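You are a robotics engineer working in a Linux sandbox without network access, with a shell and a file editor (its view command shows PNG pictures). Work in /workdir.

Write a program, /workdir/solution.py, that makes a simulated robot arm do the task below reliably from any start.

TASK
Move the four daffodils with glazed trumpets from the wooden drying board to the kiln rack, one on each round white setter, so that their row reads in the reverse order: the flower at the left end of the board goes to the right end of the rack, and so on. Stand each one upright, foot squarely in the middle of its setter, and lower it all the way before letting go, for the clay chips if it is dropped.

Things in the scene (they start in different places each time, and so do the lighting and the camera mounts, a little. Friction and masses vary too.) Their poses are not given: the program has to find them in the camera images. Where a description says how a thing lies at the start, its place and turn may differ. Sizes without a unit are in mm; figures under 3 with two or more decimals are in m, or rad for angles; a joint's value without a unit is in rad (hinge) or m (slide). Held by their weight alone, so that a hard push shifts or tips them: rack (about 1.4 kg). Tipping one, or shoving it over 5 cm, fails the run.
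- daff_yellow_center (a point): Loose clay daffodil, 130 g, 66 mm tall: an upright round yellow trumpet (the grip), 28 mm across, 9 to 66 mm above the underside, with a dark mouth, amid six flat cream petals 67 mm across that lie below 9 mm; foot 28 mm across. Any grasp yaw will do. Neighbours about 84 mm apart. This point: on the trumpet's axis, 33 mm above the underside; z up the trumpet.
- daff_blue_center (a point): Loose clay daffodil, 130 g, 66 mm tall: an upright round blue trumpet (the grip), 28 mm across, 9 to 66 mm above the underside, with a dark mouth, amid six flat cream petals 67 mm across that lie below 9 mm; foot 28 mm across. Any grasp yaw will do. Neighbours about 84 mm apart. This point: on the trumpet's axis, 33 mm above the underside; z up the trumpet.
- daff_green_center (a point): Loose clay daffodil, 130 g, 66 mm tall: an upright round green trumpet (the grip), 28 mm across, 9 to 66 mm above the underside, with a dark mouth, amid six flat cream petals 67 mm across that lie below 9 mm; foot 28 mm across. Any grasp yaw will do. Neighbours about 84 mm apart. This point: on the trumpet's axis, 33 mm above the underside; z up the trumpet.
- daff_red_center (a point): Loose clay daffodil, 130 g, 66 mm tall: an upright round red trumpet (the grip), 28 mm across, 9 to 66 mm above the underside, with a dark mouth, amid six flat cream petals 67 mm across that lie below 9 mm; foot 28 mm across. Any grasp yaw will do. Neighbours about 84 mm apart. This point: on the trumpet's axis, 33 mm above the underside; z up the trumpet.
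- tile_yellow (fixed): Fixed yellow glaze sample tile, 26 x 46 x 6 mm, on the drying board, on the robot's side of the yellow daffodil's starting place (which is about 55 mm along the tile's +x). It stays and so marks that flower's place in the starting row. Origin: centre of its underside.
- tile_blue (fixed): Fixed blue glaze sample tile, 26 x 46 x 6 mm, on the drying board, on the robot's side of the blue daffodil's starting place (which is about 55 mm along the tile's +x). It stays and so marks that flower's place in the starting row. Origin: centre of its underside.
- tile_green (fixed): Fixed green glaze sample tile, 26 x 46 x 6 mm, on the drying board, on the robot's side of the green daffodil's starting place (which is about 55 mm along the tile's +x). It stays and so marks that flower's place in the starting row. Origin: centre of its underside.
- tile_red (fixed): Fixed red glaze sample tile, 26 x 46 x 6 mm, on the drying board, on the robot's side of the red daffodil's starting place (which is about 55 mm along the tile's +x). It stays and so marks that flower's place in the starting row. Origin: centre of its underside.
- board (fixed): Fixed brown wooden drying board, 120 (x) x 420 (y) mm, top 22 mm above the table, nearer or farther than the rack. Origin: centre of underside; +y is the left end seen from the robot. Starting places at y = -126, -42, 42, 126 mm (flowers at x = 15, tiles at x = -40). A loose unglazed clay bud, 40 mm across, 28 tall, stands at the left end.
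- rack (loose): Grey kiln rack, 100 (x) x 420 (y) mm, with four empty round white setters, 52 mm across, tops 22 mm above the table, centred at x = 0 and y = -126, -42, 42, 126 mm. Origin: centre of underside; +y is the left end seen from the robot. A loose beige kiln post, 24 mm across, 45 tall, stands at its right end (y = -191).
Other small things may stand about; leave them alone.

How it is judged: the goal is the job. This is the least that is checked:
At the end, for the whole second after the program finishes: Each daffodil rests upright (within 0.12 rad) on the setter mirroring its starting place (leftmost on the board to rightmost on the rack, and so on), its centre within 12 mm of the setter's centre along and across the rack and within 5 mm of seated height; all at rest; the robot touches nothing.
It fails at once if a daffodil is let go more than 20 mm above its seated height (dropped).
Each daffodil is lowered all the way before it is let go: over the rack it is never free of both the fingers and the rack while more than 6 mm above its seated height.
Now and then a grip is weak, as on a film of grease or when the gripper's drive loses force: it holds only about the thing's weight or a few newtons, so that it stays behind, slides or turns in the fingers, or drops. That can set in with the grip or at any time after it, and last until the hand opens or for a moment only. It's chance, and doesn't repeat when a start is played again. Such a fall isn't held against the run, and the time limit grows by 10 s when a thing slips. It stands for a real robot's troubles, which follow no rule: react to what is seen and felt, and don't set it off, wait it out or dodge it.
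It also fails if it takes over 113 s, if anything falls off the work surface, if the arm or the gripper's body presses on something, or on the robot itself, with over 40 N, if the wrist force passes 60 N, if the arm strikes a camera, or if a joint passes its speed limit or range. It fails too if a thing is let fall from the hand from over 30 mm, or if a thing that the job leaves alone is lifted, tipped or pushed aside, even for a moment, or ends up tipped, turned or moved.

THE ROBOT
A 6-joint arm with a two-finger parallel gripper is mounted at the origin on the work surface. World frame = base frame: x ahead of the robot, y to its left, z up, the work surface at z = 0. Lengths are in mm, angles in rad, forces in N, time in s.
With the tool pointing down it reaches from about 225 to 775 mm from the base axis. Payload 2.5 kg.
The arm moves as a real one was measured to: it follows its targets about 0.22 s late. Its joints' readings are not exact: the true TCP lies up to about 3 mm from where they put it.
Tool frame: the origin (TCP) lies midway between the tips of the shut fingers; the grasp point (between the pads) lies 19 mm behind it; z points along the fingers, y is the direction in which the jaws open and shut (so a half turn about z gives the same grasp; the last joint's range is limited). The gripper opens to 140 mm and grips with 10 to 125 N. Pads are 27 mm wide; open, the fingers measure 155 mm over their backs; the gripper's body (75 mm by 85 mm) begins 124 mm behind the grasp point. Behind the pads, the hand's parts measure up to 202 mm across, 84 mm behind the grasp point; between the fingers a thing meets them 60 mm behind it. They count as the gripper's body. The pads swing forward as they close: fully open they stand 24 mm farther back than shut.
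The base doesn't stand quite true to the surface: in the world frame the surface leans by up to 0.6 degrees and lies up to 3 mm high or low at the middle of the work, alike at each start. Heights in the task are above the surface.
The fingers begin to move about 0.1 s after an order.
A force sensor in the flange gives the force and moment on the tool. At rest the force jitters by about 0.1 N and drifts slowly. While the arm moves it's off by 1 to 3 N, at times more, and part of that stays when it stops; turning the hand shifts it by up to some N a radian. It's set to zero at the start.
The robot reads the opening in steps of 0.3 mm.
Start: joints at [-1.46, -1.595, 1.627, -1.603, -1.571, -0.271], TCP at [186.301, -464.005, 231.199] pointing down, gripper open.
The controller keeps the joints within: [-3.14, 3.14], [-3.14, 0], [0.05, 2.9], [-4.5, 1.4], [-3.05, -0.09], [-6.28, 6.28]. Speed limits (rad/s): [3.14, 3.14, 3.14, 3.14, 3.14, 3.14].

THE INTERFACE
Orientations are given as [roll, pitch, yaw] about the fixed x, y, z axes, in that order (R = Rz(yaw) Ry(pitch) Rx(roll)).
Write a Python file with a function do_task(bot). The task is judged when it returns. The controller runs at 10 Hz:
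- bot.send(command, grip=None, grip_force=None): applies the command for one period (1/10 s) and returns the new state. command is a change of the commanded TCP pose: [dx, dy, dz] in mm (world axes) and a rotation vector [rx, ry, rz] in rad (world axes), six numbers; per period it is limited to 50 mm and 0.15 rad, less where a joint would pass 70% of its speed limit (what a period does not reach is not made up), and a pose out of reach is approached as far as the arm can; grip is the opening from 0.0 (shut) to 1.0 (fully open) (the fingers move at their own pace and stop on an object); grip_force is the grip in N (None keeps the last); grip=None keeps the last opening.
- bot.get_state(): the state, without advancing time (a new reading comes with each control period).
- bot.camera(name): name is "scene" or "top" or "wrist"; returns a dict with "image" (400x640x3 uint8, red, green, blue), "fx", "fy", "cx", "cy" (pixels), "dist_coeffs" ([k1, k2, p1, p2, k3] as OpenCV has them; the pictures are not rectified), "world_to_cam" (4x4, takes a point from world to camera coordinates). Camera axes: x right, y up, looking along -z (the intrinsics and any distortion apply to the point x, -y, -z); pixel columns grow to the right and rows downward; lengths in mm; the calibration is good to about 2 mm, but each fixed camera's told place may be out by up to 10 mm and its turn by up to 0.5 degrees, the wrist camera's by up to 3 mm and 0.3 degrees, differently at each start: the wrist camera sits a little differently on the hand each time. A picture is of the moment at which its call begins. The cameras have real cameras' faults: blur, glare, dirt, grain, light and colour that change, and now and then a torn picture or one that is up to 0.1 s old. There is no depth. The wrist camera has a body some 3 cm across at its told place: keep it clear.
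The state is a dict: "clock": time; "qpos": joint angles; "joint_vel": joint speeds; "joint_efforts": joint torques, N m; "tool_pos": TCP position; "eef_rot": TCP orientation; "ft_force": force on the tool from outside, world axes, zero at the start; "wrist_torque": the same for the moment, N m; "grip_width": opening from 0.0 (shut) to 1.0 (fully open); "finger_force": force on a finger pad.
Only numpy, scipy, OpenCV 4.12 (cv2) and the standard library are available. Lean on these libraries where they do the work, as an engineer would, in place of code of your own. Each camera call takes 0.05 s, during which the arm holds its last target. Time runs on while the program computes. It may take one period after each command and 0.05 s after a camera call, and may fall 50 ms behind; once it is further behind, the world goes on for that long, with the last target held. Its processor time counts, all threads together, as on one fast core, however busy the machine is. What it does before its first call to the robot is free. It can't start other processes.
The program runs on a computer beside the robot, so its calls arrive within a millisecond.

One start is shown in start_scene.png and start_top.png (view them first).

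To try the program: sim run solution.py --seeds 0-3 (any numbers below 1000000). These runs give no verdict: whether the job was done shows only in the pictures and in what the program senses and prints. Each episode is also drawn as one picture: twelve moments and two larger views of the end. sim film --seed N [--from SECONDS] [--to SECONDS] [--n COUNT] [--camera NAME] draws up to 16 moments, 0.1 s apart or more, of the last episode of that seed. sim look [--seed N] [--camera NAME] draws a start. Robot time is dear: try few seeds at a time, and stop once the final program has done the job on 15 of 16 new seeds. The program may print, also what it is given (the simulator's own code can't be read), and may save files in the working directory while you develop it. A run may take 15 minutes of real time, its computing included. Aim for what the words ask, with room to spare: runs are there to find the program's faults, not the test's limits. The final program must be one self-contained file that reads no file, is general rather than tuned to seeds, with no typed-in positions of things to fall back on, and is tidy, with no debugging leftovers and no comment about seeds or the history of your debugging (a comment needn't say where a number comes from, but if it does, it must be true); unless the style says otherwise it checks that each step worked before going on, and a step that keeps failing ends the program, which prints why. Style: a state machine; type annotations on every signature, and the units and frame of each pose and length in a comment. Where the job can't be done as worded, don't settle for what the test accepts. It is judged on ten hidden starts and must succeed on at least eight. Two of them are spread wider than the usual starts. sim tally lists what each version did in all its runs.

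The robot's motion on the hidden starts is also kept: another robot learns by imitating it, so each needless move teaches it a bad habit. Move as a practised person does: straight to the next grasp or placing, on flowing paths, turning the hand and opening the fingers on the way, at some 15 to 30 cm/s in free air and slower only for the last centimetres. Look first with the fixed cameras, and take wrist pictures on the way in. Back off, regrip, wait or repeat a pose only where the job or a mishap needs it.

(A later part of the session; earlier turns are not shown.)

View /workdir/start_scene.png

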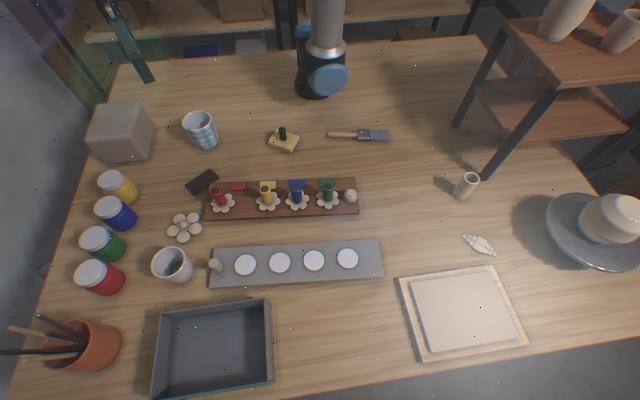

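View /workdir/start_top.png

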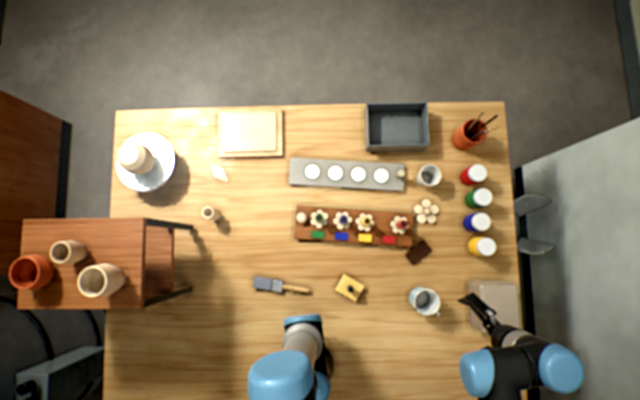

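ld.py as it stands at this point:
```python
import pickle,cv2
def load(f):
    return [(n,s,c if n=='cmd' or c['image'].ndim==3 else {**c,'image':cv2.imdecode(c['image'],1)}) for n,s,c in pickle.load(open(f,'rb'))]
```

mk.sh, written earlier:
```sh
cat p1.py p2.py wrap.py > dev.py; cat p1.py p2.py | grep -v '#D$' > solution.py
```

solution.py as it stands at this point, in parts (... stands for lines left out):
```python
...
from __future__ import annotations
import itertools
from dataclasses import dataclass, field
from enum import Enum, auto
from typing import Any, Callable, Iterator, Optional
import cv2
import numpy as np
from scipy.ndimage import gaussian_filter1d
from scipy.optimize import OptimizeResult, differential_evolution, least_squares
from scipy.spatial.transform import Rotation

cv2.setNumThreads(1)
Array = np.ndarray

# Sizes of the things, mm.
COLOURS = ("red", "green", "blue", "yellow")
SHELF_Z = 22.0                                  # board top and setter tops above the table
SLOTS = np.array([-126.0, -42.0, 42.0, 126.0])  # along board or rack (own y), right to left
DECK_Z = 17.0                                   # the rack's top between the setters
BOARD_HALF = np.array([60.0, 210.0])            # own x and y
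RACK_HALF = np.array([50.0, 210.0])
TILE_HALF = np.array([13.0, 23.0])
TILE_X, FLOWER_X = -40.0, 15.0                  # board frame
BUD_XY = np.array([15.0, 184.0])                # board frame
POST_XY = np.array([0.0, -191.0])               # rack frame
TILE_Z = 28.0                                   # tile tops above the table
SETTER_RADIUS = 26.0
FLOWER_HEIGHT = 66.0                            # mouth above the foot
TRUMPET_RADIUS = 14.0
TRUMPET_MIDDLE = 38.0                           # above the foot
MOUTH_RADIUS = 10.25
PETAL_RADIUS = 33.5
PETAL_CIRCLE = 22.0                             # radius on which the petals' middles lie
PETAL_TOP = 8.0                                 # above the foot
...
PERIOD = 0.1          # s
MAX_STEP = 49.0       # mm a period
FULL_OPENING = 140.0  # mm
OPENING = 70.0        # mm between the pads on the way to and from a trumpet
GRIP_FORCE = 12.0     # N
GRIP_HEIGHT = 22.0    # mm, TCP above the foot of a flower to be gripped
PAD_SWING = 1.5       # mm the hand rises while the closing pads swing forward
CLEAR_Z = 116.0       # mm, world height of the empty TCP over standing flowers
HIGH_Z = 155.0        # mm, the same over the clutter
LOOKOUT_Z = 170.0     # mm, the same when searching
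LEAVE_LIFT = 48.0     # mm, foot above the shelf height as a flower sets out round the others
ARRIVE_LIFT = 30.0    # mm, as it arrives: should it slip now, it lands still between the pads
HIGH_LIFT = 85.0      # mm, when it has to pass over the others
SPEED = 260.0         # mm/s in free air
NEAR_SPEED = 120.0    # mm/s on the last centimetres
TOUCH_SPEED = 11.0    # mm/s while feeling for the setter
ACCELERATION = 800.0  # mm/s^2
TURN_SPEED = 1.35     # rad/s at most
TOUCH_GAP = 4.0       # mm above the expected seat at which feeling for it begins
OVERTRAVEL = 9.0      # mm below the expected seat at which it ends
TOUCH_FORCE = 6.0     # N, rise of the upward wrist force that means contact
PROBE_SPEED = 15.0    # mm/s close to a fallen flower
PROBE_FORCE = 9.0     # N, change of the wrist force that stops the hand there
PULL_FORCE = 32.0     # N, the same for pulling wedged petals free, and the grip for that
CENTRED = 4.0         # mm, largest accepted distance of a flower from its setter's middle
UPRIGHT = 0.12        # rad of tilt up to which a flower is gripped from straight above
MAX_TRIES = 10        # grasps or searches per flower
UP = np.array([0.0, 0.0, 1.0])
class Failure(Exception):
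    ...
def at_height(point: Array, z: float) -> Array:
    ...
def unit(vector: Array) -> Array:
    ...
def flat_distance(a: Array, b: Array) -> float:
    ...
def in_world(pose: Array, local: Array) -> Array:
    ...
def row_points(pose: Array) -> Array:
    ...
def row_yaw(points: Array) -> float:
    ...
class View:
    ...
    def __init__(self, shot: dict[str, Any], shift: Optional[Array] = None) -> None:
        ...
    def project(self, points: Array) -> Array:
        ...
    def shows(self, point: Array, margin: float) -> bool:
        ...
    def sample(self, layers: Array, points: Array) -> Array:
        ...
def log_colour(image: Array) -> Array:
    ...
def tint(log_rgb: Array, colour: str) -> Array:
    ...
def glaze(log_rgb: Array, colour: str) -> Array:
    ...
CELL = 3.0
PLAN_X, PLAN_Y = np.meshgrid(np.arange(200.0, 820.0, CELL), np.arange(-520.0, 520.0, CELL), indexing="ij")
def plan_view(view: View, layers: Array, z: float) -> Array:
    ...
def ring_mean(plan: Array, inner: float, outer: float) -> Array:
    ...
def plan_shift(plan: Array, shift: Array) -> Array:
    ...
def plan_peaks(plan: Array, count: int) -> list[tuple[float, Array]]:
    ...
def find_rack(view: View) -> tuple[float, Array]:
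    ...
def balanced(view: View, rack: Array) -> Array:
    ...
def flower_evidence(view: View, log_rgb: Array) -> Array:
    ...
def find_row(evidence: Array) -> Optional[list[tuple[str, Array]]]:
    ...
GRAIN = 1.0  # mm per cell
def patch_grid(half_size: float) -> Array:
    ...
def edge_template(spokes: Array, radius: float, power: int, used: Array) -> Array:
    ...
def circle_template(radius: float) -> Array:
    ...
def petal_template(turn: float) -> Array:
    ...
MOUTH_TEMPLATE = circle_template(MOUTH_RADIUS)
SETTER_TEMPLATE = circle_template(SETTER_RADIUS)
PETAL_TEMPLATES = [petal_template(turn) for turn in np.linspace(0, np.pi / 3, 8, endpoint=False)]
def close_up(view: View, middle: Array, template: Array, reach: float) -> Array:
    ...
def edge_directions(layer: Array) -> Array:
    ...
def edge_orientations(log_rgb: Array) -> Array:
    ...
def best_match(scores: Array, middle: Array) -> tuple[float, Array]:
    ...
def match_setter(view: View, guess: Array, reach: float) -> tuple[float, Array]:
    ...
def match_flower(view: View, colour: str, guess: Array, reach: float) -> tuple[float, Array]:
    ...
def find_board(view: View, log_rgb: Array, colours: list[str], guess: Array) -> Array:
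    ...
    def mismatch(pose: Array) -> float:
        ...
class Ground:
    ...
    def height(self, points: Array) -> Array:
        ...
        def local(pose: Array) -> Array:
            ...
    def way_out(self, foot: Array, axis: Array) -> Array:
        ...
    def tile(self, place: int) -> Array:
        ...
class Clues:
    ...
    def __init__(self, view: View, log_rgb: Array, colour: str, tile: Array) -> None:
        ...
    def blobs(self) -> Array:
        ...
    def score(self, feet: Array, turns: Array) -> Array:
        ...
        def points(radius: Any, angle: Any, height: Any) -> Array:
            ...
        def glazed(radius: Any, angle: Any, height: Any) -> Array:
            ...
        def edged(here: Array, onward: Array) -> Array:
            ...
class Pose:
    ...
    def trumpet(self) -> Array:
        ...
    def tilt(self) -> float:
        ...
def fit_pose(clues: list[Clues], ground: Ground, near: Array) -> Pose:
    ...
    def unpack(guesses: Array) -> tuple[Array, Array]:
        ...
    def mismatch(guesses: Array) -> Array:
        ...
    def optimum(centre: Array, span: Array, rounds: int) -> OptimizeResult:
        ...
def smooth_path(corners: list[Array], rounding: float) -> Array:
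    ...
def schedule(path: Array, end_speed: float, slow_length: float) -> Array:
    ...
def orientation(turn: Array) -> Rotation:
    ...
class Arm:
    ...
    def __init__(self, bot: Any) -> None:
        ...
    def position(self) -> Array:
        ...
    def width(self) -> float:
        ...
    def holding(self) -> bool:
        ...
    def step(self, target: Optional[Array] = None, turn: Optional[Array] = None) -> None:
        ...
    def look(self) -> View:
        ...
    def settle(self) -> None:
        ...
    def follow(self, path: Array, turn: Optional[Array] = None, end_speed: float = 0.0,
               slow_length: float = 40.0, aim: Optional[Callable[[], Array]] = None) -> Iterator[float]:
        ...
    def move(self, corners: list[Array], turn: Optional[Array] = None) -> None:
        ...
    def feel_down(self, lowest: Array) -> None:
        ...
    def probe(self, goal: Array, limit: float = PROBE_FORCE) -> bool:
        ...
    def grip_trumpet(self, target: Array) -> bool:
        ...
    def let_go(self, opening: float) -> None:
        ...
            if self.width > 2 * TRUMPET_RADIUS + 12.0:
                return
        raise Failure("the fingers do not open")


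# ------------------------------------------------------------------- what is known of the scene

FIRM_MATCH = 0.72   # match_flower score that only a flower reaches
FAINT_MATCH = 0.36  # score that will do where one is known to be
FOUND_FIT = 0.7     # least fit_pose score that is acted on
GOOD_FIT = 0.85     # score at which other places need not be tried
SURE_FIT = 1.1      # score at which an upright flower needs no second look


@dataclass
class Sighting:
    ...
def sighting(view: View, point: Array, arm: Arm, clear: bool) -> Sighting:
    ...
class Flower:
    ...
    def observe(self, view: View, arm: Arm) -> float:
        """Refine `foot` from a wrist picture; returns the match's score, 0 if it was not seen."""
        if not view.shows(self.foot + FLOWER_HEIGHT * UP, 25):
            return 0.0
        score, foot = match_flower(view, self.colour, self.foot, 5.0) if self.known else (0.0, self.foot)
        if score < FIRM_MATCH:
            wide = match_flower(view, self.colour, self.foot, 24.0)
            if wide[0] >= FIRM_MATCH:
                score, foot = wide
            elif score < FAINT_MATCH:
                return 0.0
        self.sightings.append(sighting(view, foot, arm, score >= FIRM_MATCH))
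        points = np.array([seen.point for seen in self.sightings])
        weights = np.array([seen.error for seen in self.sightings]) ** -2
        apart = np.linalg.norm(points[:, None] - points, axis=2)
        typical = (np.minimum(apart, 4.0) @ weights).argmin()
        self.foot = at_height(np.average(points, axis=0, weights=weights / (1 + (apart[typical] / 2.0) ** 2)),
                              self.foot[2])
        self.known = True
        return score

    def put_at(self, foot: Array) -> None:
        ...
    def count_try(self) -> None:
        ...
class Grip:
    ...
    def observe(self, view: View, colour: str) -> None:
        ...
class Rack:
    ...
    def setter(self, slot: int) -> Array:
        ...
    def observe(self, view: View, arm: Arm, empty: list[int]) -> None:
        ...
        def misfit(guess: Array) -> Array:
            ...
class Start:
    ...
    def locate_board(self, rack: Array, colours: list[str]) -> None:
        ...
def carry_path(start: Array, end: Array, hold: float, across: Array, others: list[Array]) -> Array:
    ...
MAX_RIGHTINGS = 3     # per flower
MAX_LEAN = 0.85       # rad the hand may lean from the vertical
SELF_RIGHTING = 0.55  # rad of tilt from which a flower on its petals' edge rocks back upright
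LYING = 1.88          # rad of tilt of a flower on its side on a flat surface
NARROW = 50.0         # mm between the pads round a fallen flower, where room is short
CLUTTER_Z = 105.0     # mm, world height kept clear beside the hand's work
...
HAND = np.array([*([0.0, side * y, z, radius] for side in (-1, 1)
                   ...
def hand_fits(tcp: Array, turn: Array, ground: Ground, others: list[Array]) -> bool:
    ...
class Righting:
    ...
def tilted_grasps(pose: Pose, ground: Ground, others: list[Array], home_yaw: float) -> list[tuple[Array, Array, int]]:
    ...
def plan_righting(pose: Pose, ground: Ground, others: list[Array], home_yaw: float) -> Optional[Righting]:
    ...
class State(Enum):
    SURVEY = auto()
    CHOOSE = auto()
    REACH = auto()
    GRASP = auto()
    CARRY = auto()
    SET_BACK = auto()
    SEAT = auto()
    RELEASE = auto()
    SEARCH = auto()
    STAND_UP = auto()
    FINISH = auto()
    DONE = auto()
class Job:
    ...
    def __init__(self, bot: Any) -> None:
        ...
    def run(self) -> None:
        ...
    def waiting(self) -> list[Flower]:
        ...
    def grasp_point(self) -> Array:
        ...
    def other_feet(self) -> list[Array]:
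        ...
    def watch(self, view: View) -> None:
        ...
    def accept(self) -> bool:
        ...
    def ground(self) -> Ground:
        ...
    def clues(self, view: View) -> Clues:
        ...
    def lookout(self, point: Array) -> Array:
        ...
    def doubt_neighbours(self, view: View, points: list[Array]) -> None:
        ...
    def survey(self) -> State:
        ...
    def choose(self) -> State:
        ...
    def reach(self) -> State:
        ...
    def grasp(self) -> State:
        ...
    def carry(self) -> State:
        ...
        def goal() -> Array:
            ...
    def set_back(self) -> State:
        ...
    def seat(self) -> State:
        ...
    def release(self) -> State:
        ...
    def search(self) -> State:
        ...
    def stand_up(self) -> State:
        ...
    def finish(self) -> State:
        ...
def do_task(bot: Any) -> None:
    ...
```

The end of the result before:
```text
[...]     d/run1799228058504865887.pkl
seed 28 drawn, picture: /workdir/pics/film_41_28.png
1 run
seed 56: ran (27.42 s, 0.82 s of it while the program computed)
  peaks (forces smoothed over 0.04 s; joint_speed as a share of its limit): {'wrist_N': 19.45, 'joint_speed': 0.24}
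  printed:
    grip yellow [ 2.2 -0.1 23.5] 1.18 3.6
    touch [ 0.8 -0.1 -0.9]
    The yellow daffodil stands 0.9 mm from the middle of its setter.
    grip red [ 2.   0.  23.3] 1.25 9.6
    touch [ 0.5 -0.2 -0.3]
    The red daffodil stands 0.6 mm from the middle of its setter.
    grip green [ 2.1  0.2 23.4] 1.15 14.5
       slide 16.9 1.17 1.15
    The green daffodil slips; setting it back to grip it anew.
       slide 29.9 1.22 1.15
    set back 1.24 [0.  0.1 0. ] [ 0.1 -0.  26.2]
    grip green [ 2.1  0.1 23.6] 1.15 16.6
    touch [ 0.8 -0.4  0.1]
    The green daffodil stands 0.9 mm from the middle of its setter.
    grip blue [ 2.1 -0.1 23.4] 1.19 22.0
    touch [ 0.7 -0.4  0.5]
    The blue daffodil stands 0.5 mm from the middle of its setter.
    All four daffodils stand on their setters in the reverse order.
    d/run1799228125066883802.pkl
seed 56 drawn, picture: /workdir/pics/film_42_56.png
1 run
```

```bash
cd /workdir; python3 - <<'E'
from solution import *
from ld import load
np.set_printoptions(precision=1,suppress=True)
L=load('d/run1799228009239621949.pkl')
class B:
    def get_state(s):return L[0][1]
    def camera(s,n):return L[n=='top'][2]
j=Job(B());j.survey();print([(f.colour,f.foot) for f in j.flowers],j.rack.pose)
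for n,s,c in L:
    if n=='wrist' and s['grip_width']>.3:
        v=View(c);o=''
        for f in j.flowers:
            if v.shows(f.foot+66*UP,25):
                m=match_flower(v,f.colour,f.foot,24);o+=f' | {f.colour[0]} {m[0]:.2f} {(m[1]-f.foot)[:2]}'
        print(round(s['clock'],1),s['tool_pos'].round(),o)
E
```

```text
[('red', array([647.,  32.,  22.])), ('blue', array([638., 128.,  22.])), ('yellow', array([635., 212.,  22.])), ('green', array([632., 296.,  22.]))] [443.   57.5   0.1]
2.9 [596. -24. 164.]  | r 0.39 [-2.7 -1.3]
3.2 [632.  13. 154.]  | r 1.09 [-0.   0.9] | b 0.84 [ 3.1 -3.3]
3.4 [646.  29. 132.]  | r 1.45 [-0.3  0.9] | b 1.43 [ 3.  -2.9]
3.7 [647.  32. 103.]  | r 1.45 [-0.3  1. ] | b 1.34 [ 3.2 -2.9]
3.9 [647.  33.  73.]  | r 1.44 [-0.2  1. ]
7.4 [438. 185.  45.] 
8.2 [456. 180. 107.]  | b 1.14 [-0.3 -2.9] | y 1.35 [ 3.4 -3.2] | g 0.44 [ 3.2 -2.9]
8.4 [503. 167. 116.]  | b 0.58 [ 3.1 -3.1] | y 1.21 [ 5.5 -3.4]
8.7 [563. 149. 117.]  | r 0.00 [0. 0.] | b 0.67 [ 8.2 19.2] | y 0.26 [ 7.1 -2.8]
8.9 [617. 133. 112.]  | r 0.16 [ 5.9 22.7] | b 0.75 [ 1.  -2.2] | y 0.55 [ 5.7 -2.8]
9.2 [639. 126.  85.]  | r 0.00 [0. 0.] | b 1.33 [ 2.7 -2.7] | y 0.99 [ 5.3 -1.8]
9.4 [642. 125.  57.]  | r 0.14 [ 5.5 -2.8] | b 1.32 [ 2.7 -2.5]
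13.0 [444. 101.  40.] 
13.9 [493. 126. 115.]  | r 0.11 [ 1.3 17.3] | b 0.28 [-4.4  7.7] | y 1.02 [ 4.1 -3.2]
14.2 [544. 155. 117.]  | b 0.16 [13.  15.7] | y 0.29 [ 6.8 -1. ]
14.4 [599. 185. 116.]  | b 0.17 [17.2 14.7] | y 0.55 [ 1.8 -3.5] | g 0.32 [ 4. -8.]
14.7 [634. 205. 100.]  | b 0.27 [-20.9  -3.4] | y 1.42 [ 5.  -1.7] | g 0.54 [ 5.2 -1.2]
14.9 [641. 209.  69.]  | b 0.16 [15.6 -9.7] | y 1.48 [ 5.  -1.6]
16.9 [642. 210.  73.]  | b 0.18 [-17.7  -1.2] | y 1.29 [ 5.1 -1.4]
22.4 [450.  17.  46.] 
23.8 [540. 150. 117.]  | r 0.12 [ 3.4 15.2] | b 0.17 [  9.7 -12.7] | y 0.17 [ 14.9 -20.3]
24.0 [574. 201. 117.]  | b 0.16 [ 21.  -11.1] | y 0.55 [17.6 21.9] | g 0.17 [  6.6 -22.6]
24.3 [609. 253. 116.]  | y 0.14 [ 20.2 -21.9] | g 0.41 [ 5.9 -2.7]
24.9 [636. 296.  95.]  | y 0.14 [14.  16.8] | g 0.65 [ 4.7 -0.2]
25.0 [636. 296.  95.]  | y 0.15 [ 0.2 19.8] | g 0.64 [ 4.8 -0.4]
26.2 [632. 336. 170.]  | y 0.16 [13.9 20.3] | g 1.20 [5.1 0.1]
28.0 [632. 336. 170.]  | y 0.14 [-12.1  20.7] | g 1.27 [5.2 0.2]
28.2 [634. 325. 165.]  | y 0.14 [ 1.2 13.3] | g 1.01 [ 5.5 -0.3]
28.5 [638. 303. 135.]  | y 0.15 [13.  13.7] | g 0.74 [ 5.6 -0.9]
28.7 [639. 297.  90.]  | y 0.14 [15.  11.1] | g 0.59 [ 4.7 -2.1]
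29.0 [639. 296.  59.]  | y 0.18 [16.  7.] | g 0.52 [ 4.7 -0.8]
33.1 [457. -66.  46.]
```

```bash
cd /workdir; python3 - <<'E'
s=open('p2.py').read()
def rep(a,b,n=1):
    global s
    assert s.count(a)>=1,a
    s=s.replace(a,b)
rep('''            wide = match_flower(view, self.colour, self.foot, 24.0)
            if wide[0] >= FIRM_MATCH:
                score, foot = wide
''','''            wide_score, wide_foot = match_flower(view, self.colour, self.foot, 24.0)
            expected = not self.known and flat_distance(wide_foot, self.foot) < 9.0
            if wide_score >= (FAIR_MATCH if expected else FIRM_MATCH):
                score, foot = wide_score, wide_foot
''')
a=s.index("FIRM_MATCH = 0.72");b=s.index("FOUND_FIT = ")
s=s[:a]+'''FIRM_MATCH = 0.72   # match_flower score that is believed wherever it turns up
FAIR_MATCH = 0.5    # score that will do close to where the fixed cameras saw the flower
FAINT_MATCH = 0.36  # score that will do where it is known to be
'''+s[b:]
open('p2.py','w').write(s)
s=open('p1.py').read()
rep("TOUCH_SPEED = 11.0    #","TOUCH_SPEED = 9.0     #")
rep('''# Sizes of the things, mm.
COLOURS = ("red", "green", "blue", "yellow")
''','''COLOURS = ("red", "green", "blue", "yellow")

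# Sizes of the things, mm.
''')
open('p1.py','w').write(s)
E
sh mk.sh; grep -n '#D\|DROP' solution.py; sim run solution.py --seeds 100-105
```

```text
seed 100: ran (27.8 s, 0.4 s of it while the program computed)
  peaks (forces smoothed over 0.04 s; joint_speed as a share of its limit): {'wrist_N': 16.81, 'joint_speed': 0.27}
  printed:
    The green daffodil stands 0.5 mm from the middle of its setter.
    The yellow daffodil slips; setting it back to grip it anew.
    The yellow daffodil stands 0.3 mm from the middle of its setter.
    The blue daffodil stands 0.6 mm from the middle of its setter.
    The red daffodil stands 0.9 mm from the middle of its setter.
    All four daffodils stand on their setters in the reverse order.
seed 101: ran (26.16 s, 0.36 s of it while the program computed)
  peaks (forces smoothed over 0.04 s; joint_speed as a share of its limit): {'wrist_N': 22.73, 'joint_speed': 0.24}
  printed:
    The red daffodil has slid in the fingers; feeling for the setter early.
    The red daffodil stands 0.5 mm from the middle of its setter.
    The blue daffodil stands 0.1 mm from the middle of its setter.
    The green daffodil stands 0.9 mm from the middle of its setter.
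    The yellow daffodil stands 0.6 mm from the middle of its setter.
    All four daffodils stand on their setters in the reverse order.
seed 102: ran (24.54 s, 0.24 s of it while the program computed)
  peaks (forces smoothed over 0.04 s; joint_speed as a share of its limit): {'wrist_N': 12.75, 'joint_speed': 0.26}
  printed:
    The yellow daffodil stands 0.4 mm from the middle of its setter.
    The blue daffodil stands 0.1 mm from the middle of its setter.
    The red daffodil stands 0.3 mm from the middle of its setter.
    The green daffodil stands 0.4 mm from the middle of its setter.
    All four daffodils stand on their setters in the reverse order.
seed 103: ran (31.04 s, 0.24 s of it while the program computed)
  peaks (forces smoothed over 0.04 s; joint_speed as a share of its limit): {'wrist_N': 20.36, 'joint_speed': 0.26}
  printed:
    The yellow daffodil stands 0.7 mm from the middle of its setter.
    The red daffodil slips; setting it back to grip it anew.
    The red daffodil slips; setting it back to grip it anew.
    The red daffodil stands 0.7 mm from the middle of its setter.
    The blue daffodil stands 0.4 mm from the middle of its setter.
    The green daffodil stands 0.7 mm from the middle of its setter.
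    All four daffodils stand on their setters in the reverse order.
seed 104: ran (24.09 s, 0.24 s of it while the program computed)
  peaks (forces smoothed over 0.04 s; joint_speed as a share of its limit): {'wrist_N': 11.84, 'joint_speed': 0.27}
  printed:
    The blue daffodil stands 0.5 mm from the middle of its setter.
    The yellow daffodil has slid in the fingers; feeling for the setter early.
    The yellow daffodil stands 0.7 mm from the middle of its setter.
    The green daffodil stands 0.2 mm from the middle of its setter.
    The red daffodil stands 0.3 mm from the middle of its setter.
    All four daffodils stand on their setters in the reverse order.
seed 105: ran (24.83 s, 0.23 s of it while the program computed)
  peaks (forces smoothed over 0.04 s; joint_speed as a share of its limit): {'wrist_N': 10.33, 'joint_speed': 0.26}
  printed:
    The red daffodil stands 0.5 mm from the middle of its setter.
    The yellow daffodil stands 0.7 mm from the middle of its setter.
    The green daffodil stands 0.4 mm from the middle of its setter.
    The blue daffodil stands 0.3 mm from the middle of its setter.
    All four daffodils stand on their setters in the reverse order.
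seed 100 drawn, picture: /workdir/pics/film_48_100.png
seed 101 drawn, picture: /workdir/pics/film_48_101.png
seed 102 drawn, picture: /workdir/pics/film_48_102.png
seed 103 drawn, picture: /workdir/pics/film_48_103.png
seed 104 drawn, picture: /workdir/pics/film_48_104.png
seed 105 drawn, picture: /workdir/pics/film_48_105.png
6 run
```

```bash
cd /workdir; sim run solution.py --seeds 106-110 | grep -v 'All four'; sim run solution.py --seeds 111-115 | grep -v 'All four'; sim tally | tail -4
python3 -c "
import cv2,glob,numpy as np
T=[]
for s in range(100,116):
    im=cv2.imread(glob.glob(f'pics/film_*_{s}.png')[0])
    a=cv2.resize(im[50:175,50:250],(400,250),interpolation=2);b=cv2.resize(im[500:625,950:1150],(400,250),interpolation=2);c=cv2.resize(im[720:1125,165:435],(167,250),interpolation=3)
    T.append(cv2.putText(np.hstack([a,b,c]),str(s),(5,25),0,.9,(255,0,0),2))
cv2.imwrite('m.png',np.hstack([np.vstack(T[:8]),np.vstack(T[8:])]))"
```

View /workdir/m.png

```text
seed 106: ran (25.75 s, 0.25 s of it while the program computed)
  peaks (forces smoothed over 0.04 s; joint_speed as a share of its limit): {'wrist_N': 22.27, 'joint_speed': 0.27}
  printed:
    The blue daffodil stands 0.9 mm from the middle of its setter.
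    The yellow daffodil stands 0.9 mm from the middle of its setter.
    The red daffodil stands 0.7 mm from the middle of its setter.
    The green daffodil stands 0.5 mm from the middle of its setter.
seed 107: ran (29.27 s, 0.28 s of it while the program computed)
  peaks (forces smoothed over 0.04 s; joint_speed as a share of its limit): {'wrist_N': 15.27, 'joint_speed': 0.25}
  printed:
    The green daffodil slips; setting it back to grip it anew.
    The green daffodil has slid in the fingers; feeling for the setter early.
    The green daffodil stands 0.4 mm from the middle of its setter.
    The red daffodil stands 0.3 mm from the middle of its setter.
    The blue daffodil stands 0.2 mm from the middle of its setter.
    The yellow daffodil stands 0.4 mm from the middle of its setter.
seed 108: ran (27.18 s, 0.23 s of it while the program computed)
  peaks (forces smoothed over 0.04 s; joint_speed as a share of its limit): {'wrist_N': 13.79, 'joint_speed': 0.26}
  printed:
    The yellow daffodil stands 0.5 mm from the middle of its setter.
    The red daffodil stands 0.2 mm from the middle of its setter.
    The green daffodil slips; setting it back to grip it anew.
    The green daffodil stands 0.3 mm from the middle of its setter.
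    The blue daffodil stands 0.5 mm from the middle of its setter.
seed 109: ran (26.72 s, 0.38 s of it while the program computed)
  peaks (forces smoothed over 0.04 s; joint_speed as a share of its limit): {'wrist_N': 23.46, 'joint_speed': 0.26}
  printed:
    The green daffodil stands 0.9 mm from the middle of its setter.
    The blue daffodil stands 0.8 mm from the middle of its setter.
    The yellow daffodil stands 0.3 mm from the middle of its setter.
    The red daffodil stands 0.8 mm from the middle of its setter.
seed 110: ran (28.47 s, 0.23 s of it while the program computed)
  peaks (forces smoothed over 0.04 s; joint_speed as a share of its limit): {'wrist_N': 18.52, 'joint_speed': 0.26}
  printed:
    The yellow daffodil stands 0.4 mm from the middle of its setter.
    The blue daffodil stands 0.2 mm from the middle of its setter.
    The green daffodil stands 0.4 mm from the middle of its setter.
    The red daffodil slips; setting it back to grip it anew.
    The red daffodil stands 0.7 mm from the middle of its setter.
seed 106 drawn, picture: /workdir/pics/film_53_106.png
seed 107 drawn, picture: /workdir/pics/film_53_107.png
seed 108 drawn, picture: /workdir/pics/film_53_108.png
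seed 109 drawn, picture: /workdir/pics/film_53_109.png
seed 110 drawn, picture: /workdir/pics/film_53_110.png
5 run
seed 111: ran (27.37 s, 0.12 s of it while the program computed)
  peaks (forces smoothed over 0.04 s; joint_speed as a share of its limit): {'wrist_N': 15.71, 'joint_speed': 0.25}
  printed:
    The green daffodil stands 0.6 mm from the middle of its setter.
    The blue daffodil stands 0.4 mm from the middle of its setter.
    The red daffodil slips; setting it back to grip it anew.
    The red daffodil stands 0.4 mm from the middle of its setter.
    The yellow daffodil stands 0.5 mm from the middle of its setter.
seed 112: ran (26.85 s, 0.2 s of it while the program computed)
  peaks (forces smoothed over 0.04 s; joint_speed as a share of its limit): {'wrist_N': 14.23, 'joint_speed': 0.27}
  printed:
    The green daffodil slips; setting it back to grip it anew.
    The green daffodil stands 0.3 mm from the middle of its setter.
    The red daffodil stands 0.3 mm from the middle of its setter.
    The yellow daffodil stands 0.5 mm from the middle of its setter.
    The blue daffodil stands 0.8 mm from the middle of its setter.
seed 113: ran (25.27 s, 0.33 s of it while the program computed)
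  peaks (forces smoothed over 0.04 s; joint_speed as a share of its limit): {'wrist_N': 14.31, 'joint_speed': 0.26}
  printed:
    The blue daffodil stands 0.4 mm from the middle of its setter.
    The green daffodil stands 0.5 mm from the middle of its setter.
    The red daffodil stands 0.5 mm from the middle of its setter.
    The yellow daffodil stands 0.4 mm from the middle of its setter.
seed 114: ran (26.97 s, 0.23 s of it while the program computed)
  peaks (forces smoothed over 0.04 s; joint_speed as a share of its limit): {'wrist_N': 23.35, 'joint_speed': 0.27}
  printed:
    The green daffodil stands 0.9 mm from the middle of its setter.
    The blue daffodil stands 1.1 mm from the middle of its setter.
    The red daffodil stands 0.9 mm from the middle of its setter.
    The yellow daffodil stands 0.4 mm from the middle of its setter.
seed 115: ran (25.37 s, 0.23 s of it while the program computed)
  peaks (forces smoothed over 0.04 s; joint_speed as a share of its limit): {'wrist_N': 26.68, 'joint_speed': 0.24}
  printed:
    The red daffodil stands 0.6 mm from the middle of its setter.
    The blue daffodil stands 1.4 mm from the middle of its setter.
    The yellow daffodil stands 0.5 mm from the middle of its setter.
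    The green daffodil stands 1.2 mm from the middle of its setter.
seed 111 drawn, picture: /workdir/pics/film_58_111.png
seed 112 drawn, picture: /workdir/pics/film_58_112.png
seed 113 drawn, picture: /workdir/pics/film_58_113.png
seed 114 drawn, picture: /workdir/pics/film_58_114.png
seed 115 drawn, picture: /workdir/pics/film_58_115.png
5 run
version 11, devdrop.py: 2 runs, on seeds 11-12; peak wrist force 20 N, highest fall 38 mm, largest shift of a thing to be left alone 1 mm
version 12, devdrop.py: 4 runs, on seeds 11-14; peak wrist force 21 N, highest fall 34 mm, largest shift of a thing to be left alone 7 mm
version 13, dev.py: 4 runs, on seeds 22,28,51,56; peak wrist force 28 N, highest fall 0 mm, largest shift of a thing to be left alone 0 mm
version 14, solution.py as it stands: 16 runs, on seeds 100-115; peak wrist force 27 N, highest fall 0 mm, largest shift of a thing to be left alone 0 mm
```

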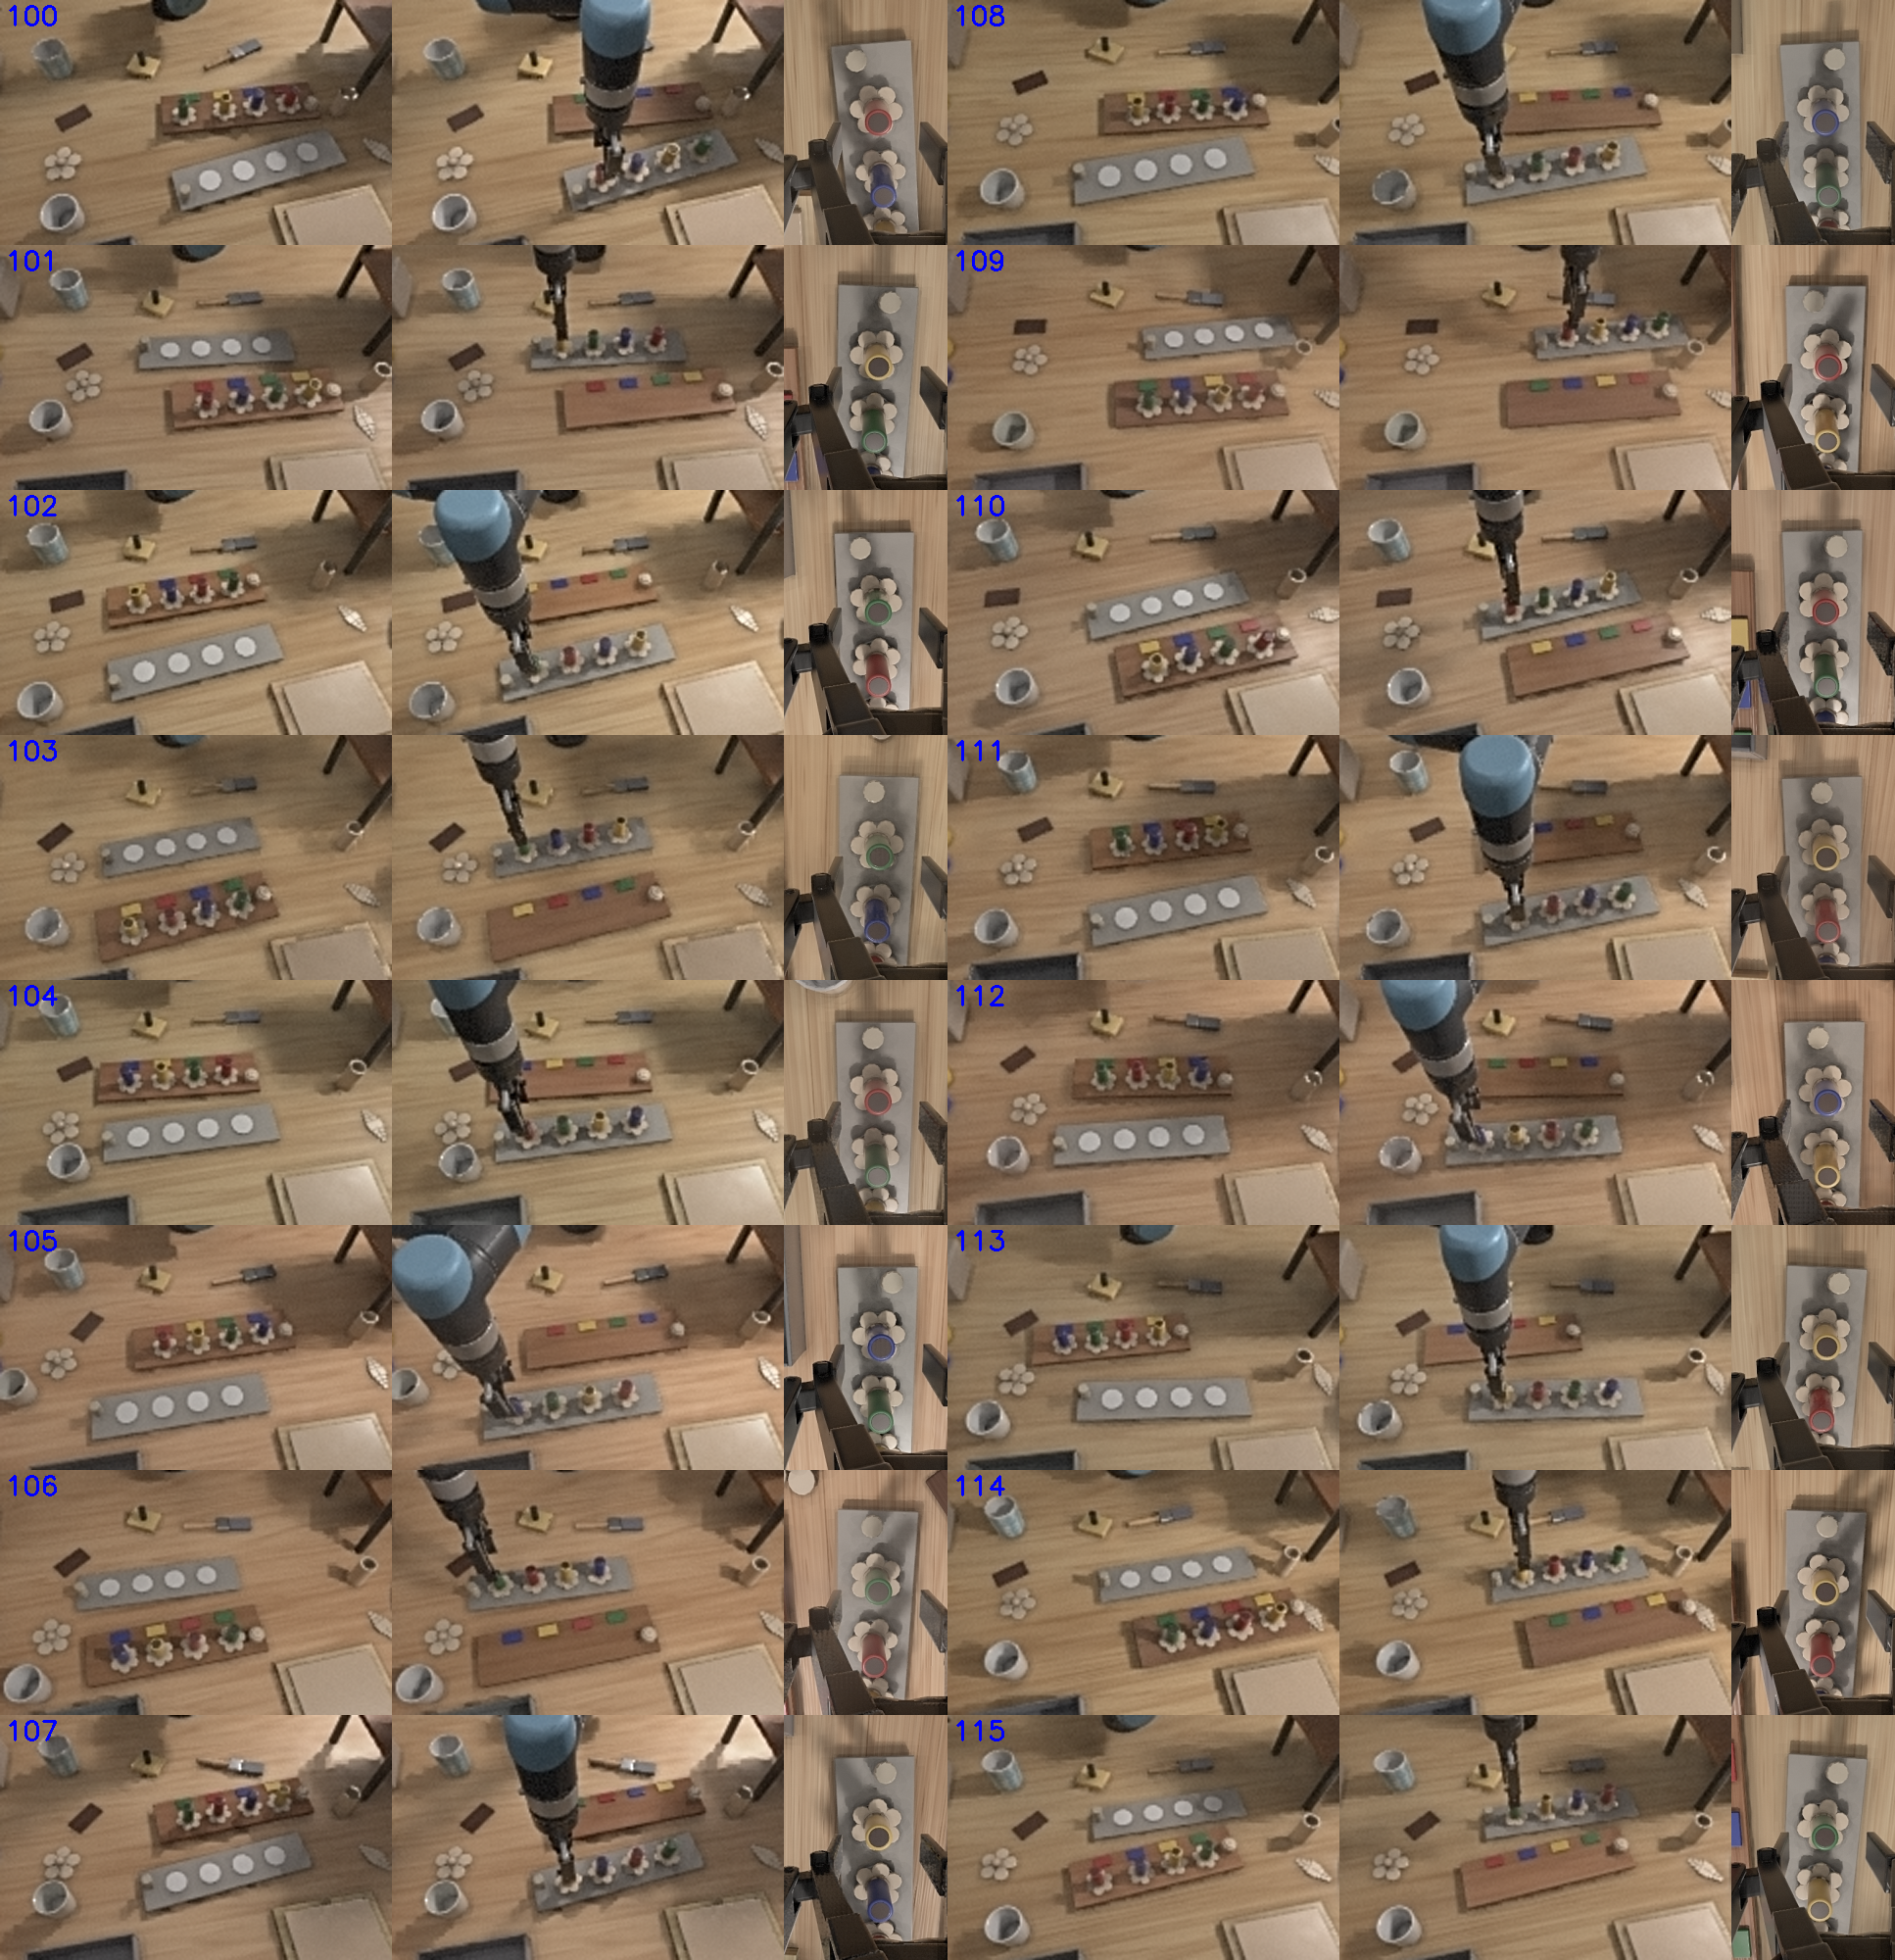

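```bash
cd /workdir && python3 -c "import ast;ast.parse(open('solution.py').read());print('parses')"; wc -l solution.py; grep -n -i -E "seed|open\(|imwrite|debug" solution.py; sim tally | tail -25
```

```text
parses
1311 solution.py
versions 1-2: 12 runs
version 3, probe2.py: 1 runs, on seeds 0; peak wrist force 1 N, highest fall 0 mm, largest shift of a thing to be left alone 0 mm
version 4, dev.py: 1 runs, on seeds 0; peak wrist force 8 N, highest fall 0 mm, largest shift of a thing to be left alone 0 mm
version 5, dev.py: 1 runs, on seeds 0; peak wrist force 19 N, highest fall 0 mm, largest shift of a thing to be left alone 0 mm
version 6, dev.py: 6 runs, on seeds 1-6; peak wrist force 36 N, highest fall 0 mm, largest shift of a thing to be left alone 0 mm
version 7, dev.py: 2 runs, on seeds 1,4; peak wrist force 29 N, highest fall 0 mm, largest shift of a thing to be left alone 0 mm
version 8, devdrop.py: 2 runs, on seeds 1-2; peak wrist force 19 N, highest fall 66 mm, largest shift of a thing to be left alone 4 mm
version 9, devdrop.py: 3 runs, on seeds 7-9; peak wrist force 64 N, highest fall 40 mm, largest shift of a thing to be left alone 0 mm
version 10, devdrop.py: 4 runs, on seeds 9-12; peak wrist force 52 N, highest fall 40 mm, largest shift of a thing to be left alone 1 mm
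version 11, devdrop.py: 2 runs, on seeds 11-12; peak wrist force 20 N, highest fall 38 mm, largest shift of a thing to be left alone 1 mm
version 12, devdrop.py: 4 runs, on seeds 11-14; peak wrist force 21 N, highest fall 34 mm, largest shift of a thing to be left alone 7 mm
version 13, dev.py: 4 runs, on seeds 22,28,51,56; peak wrist force 28 N, highest fall 0 mm, largest shift of a thing to be left alone 0 mm
version 14, solution.py as it stands: 16 runs, on seeds 100-115; peak wrist force 27 N, highest fall 0 mm, largest shift of a thing to be left alone 0 mm
```

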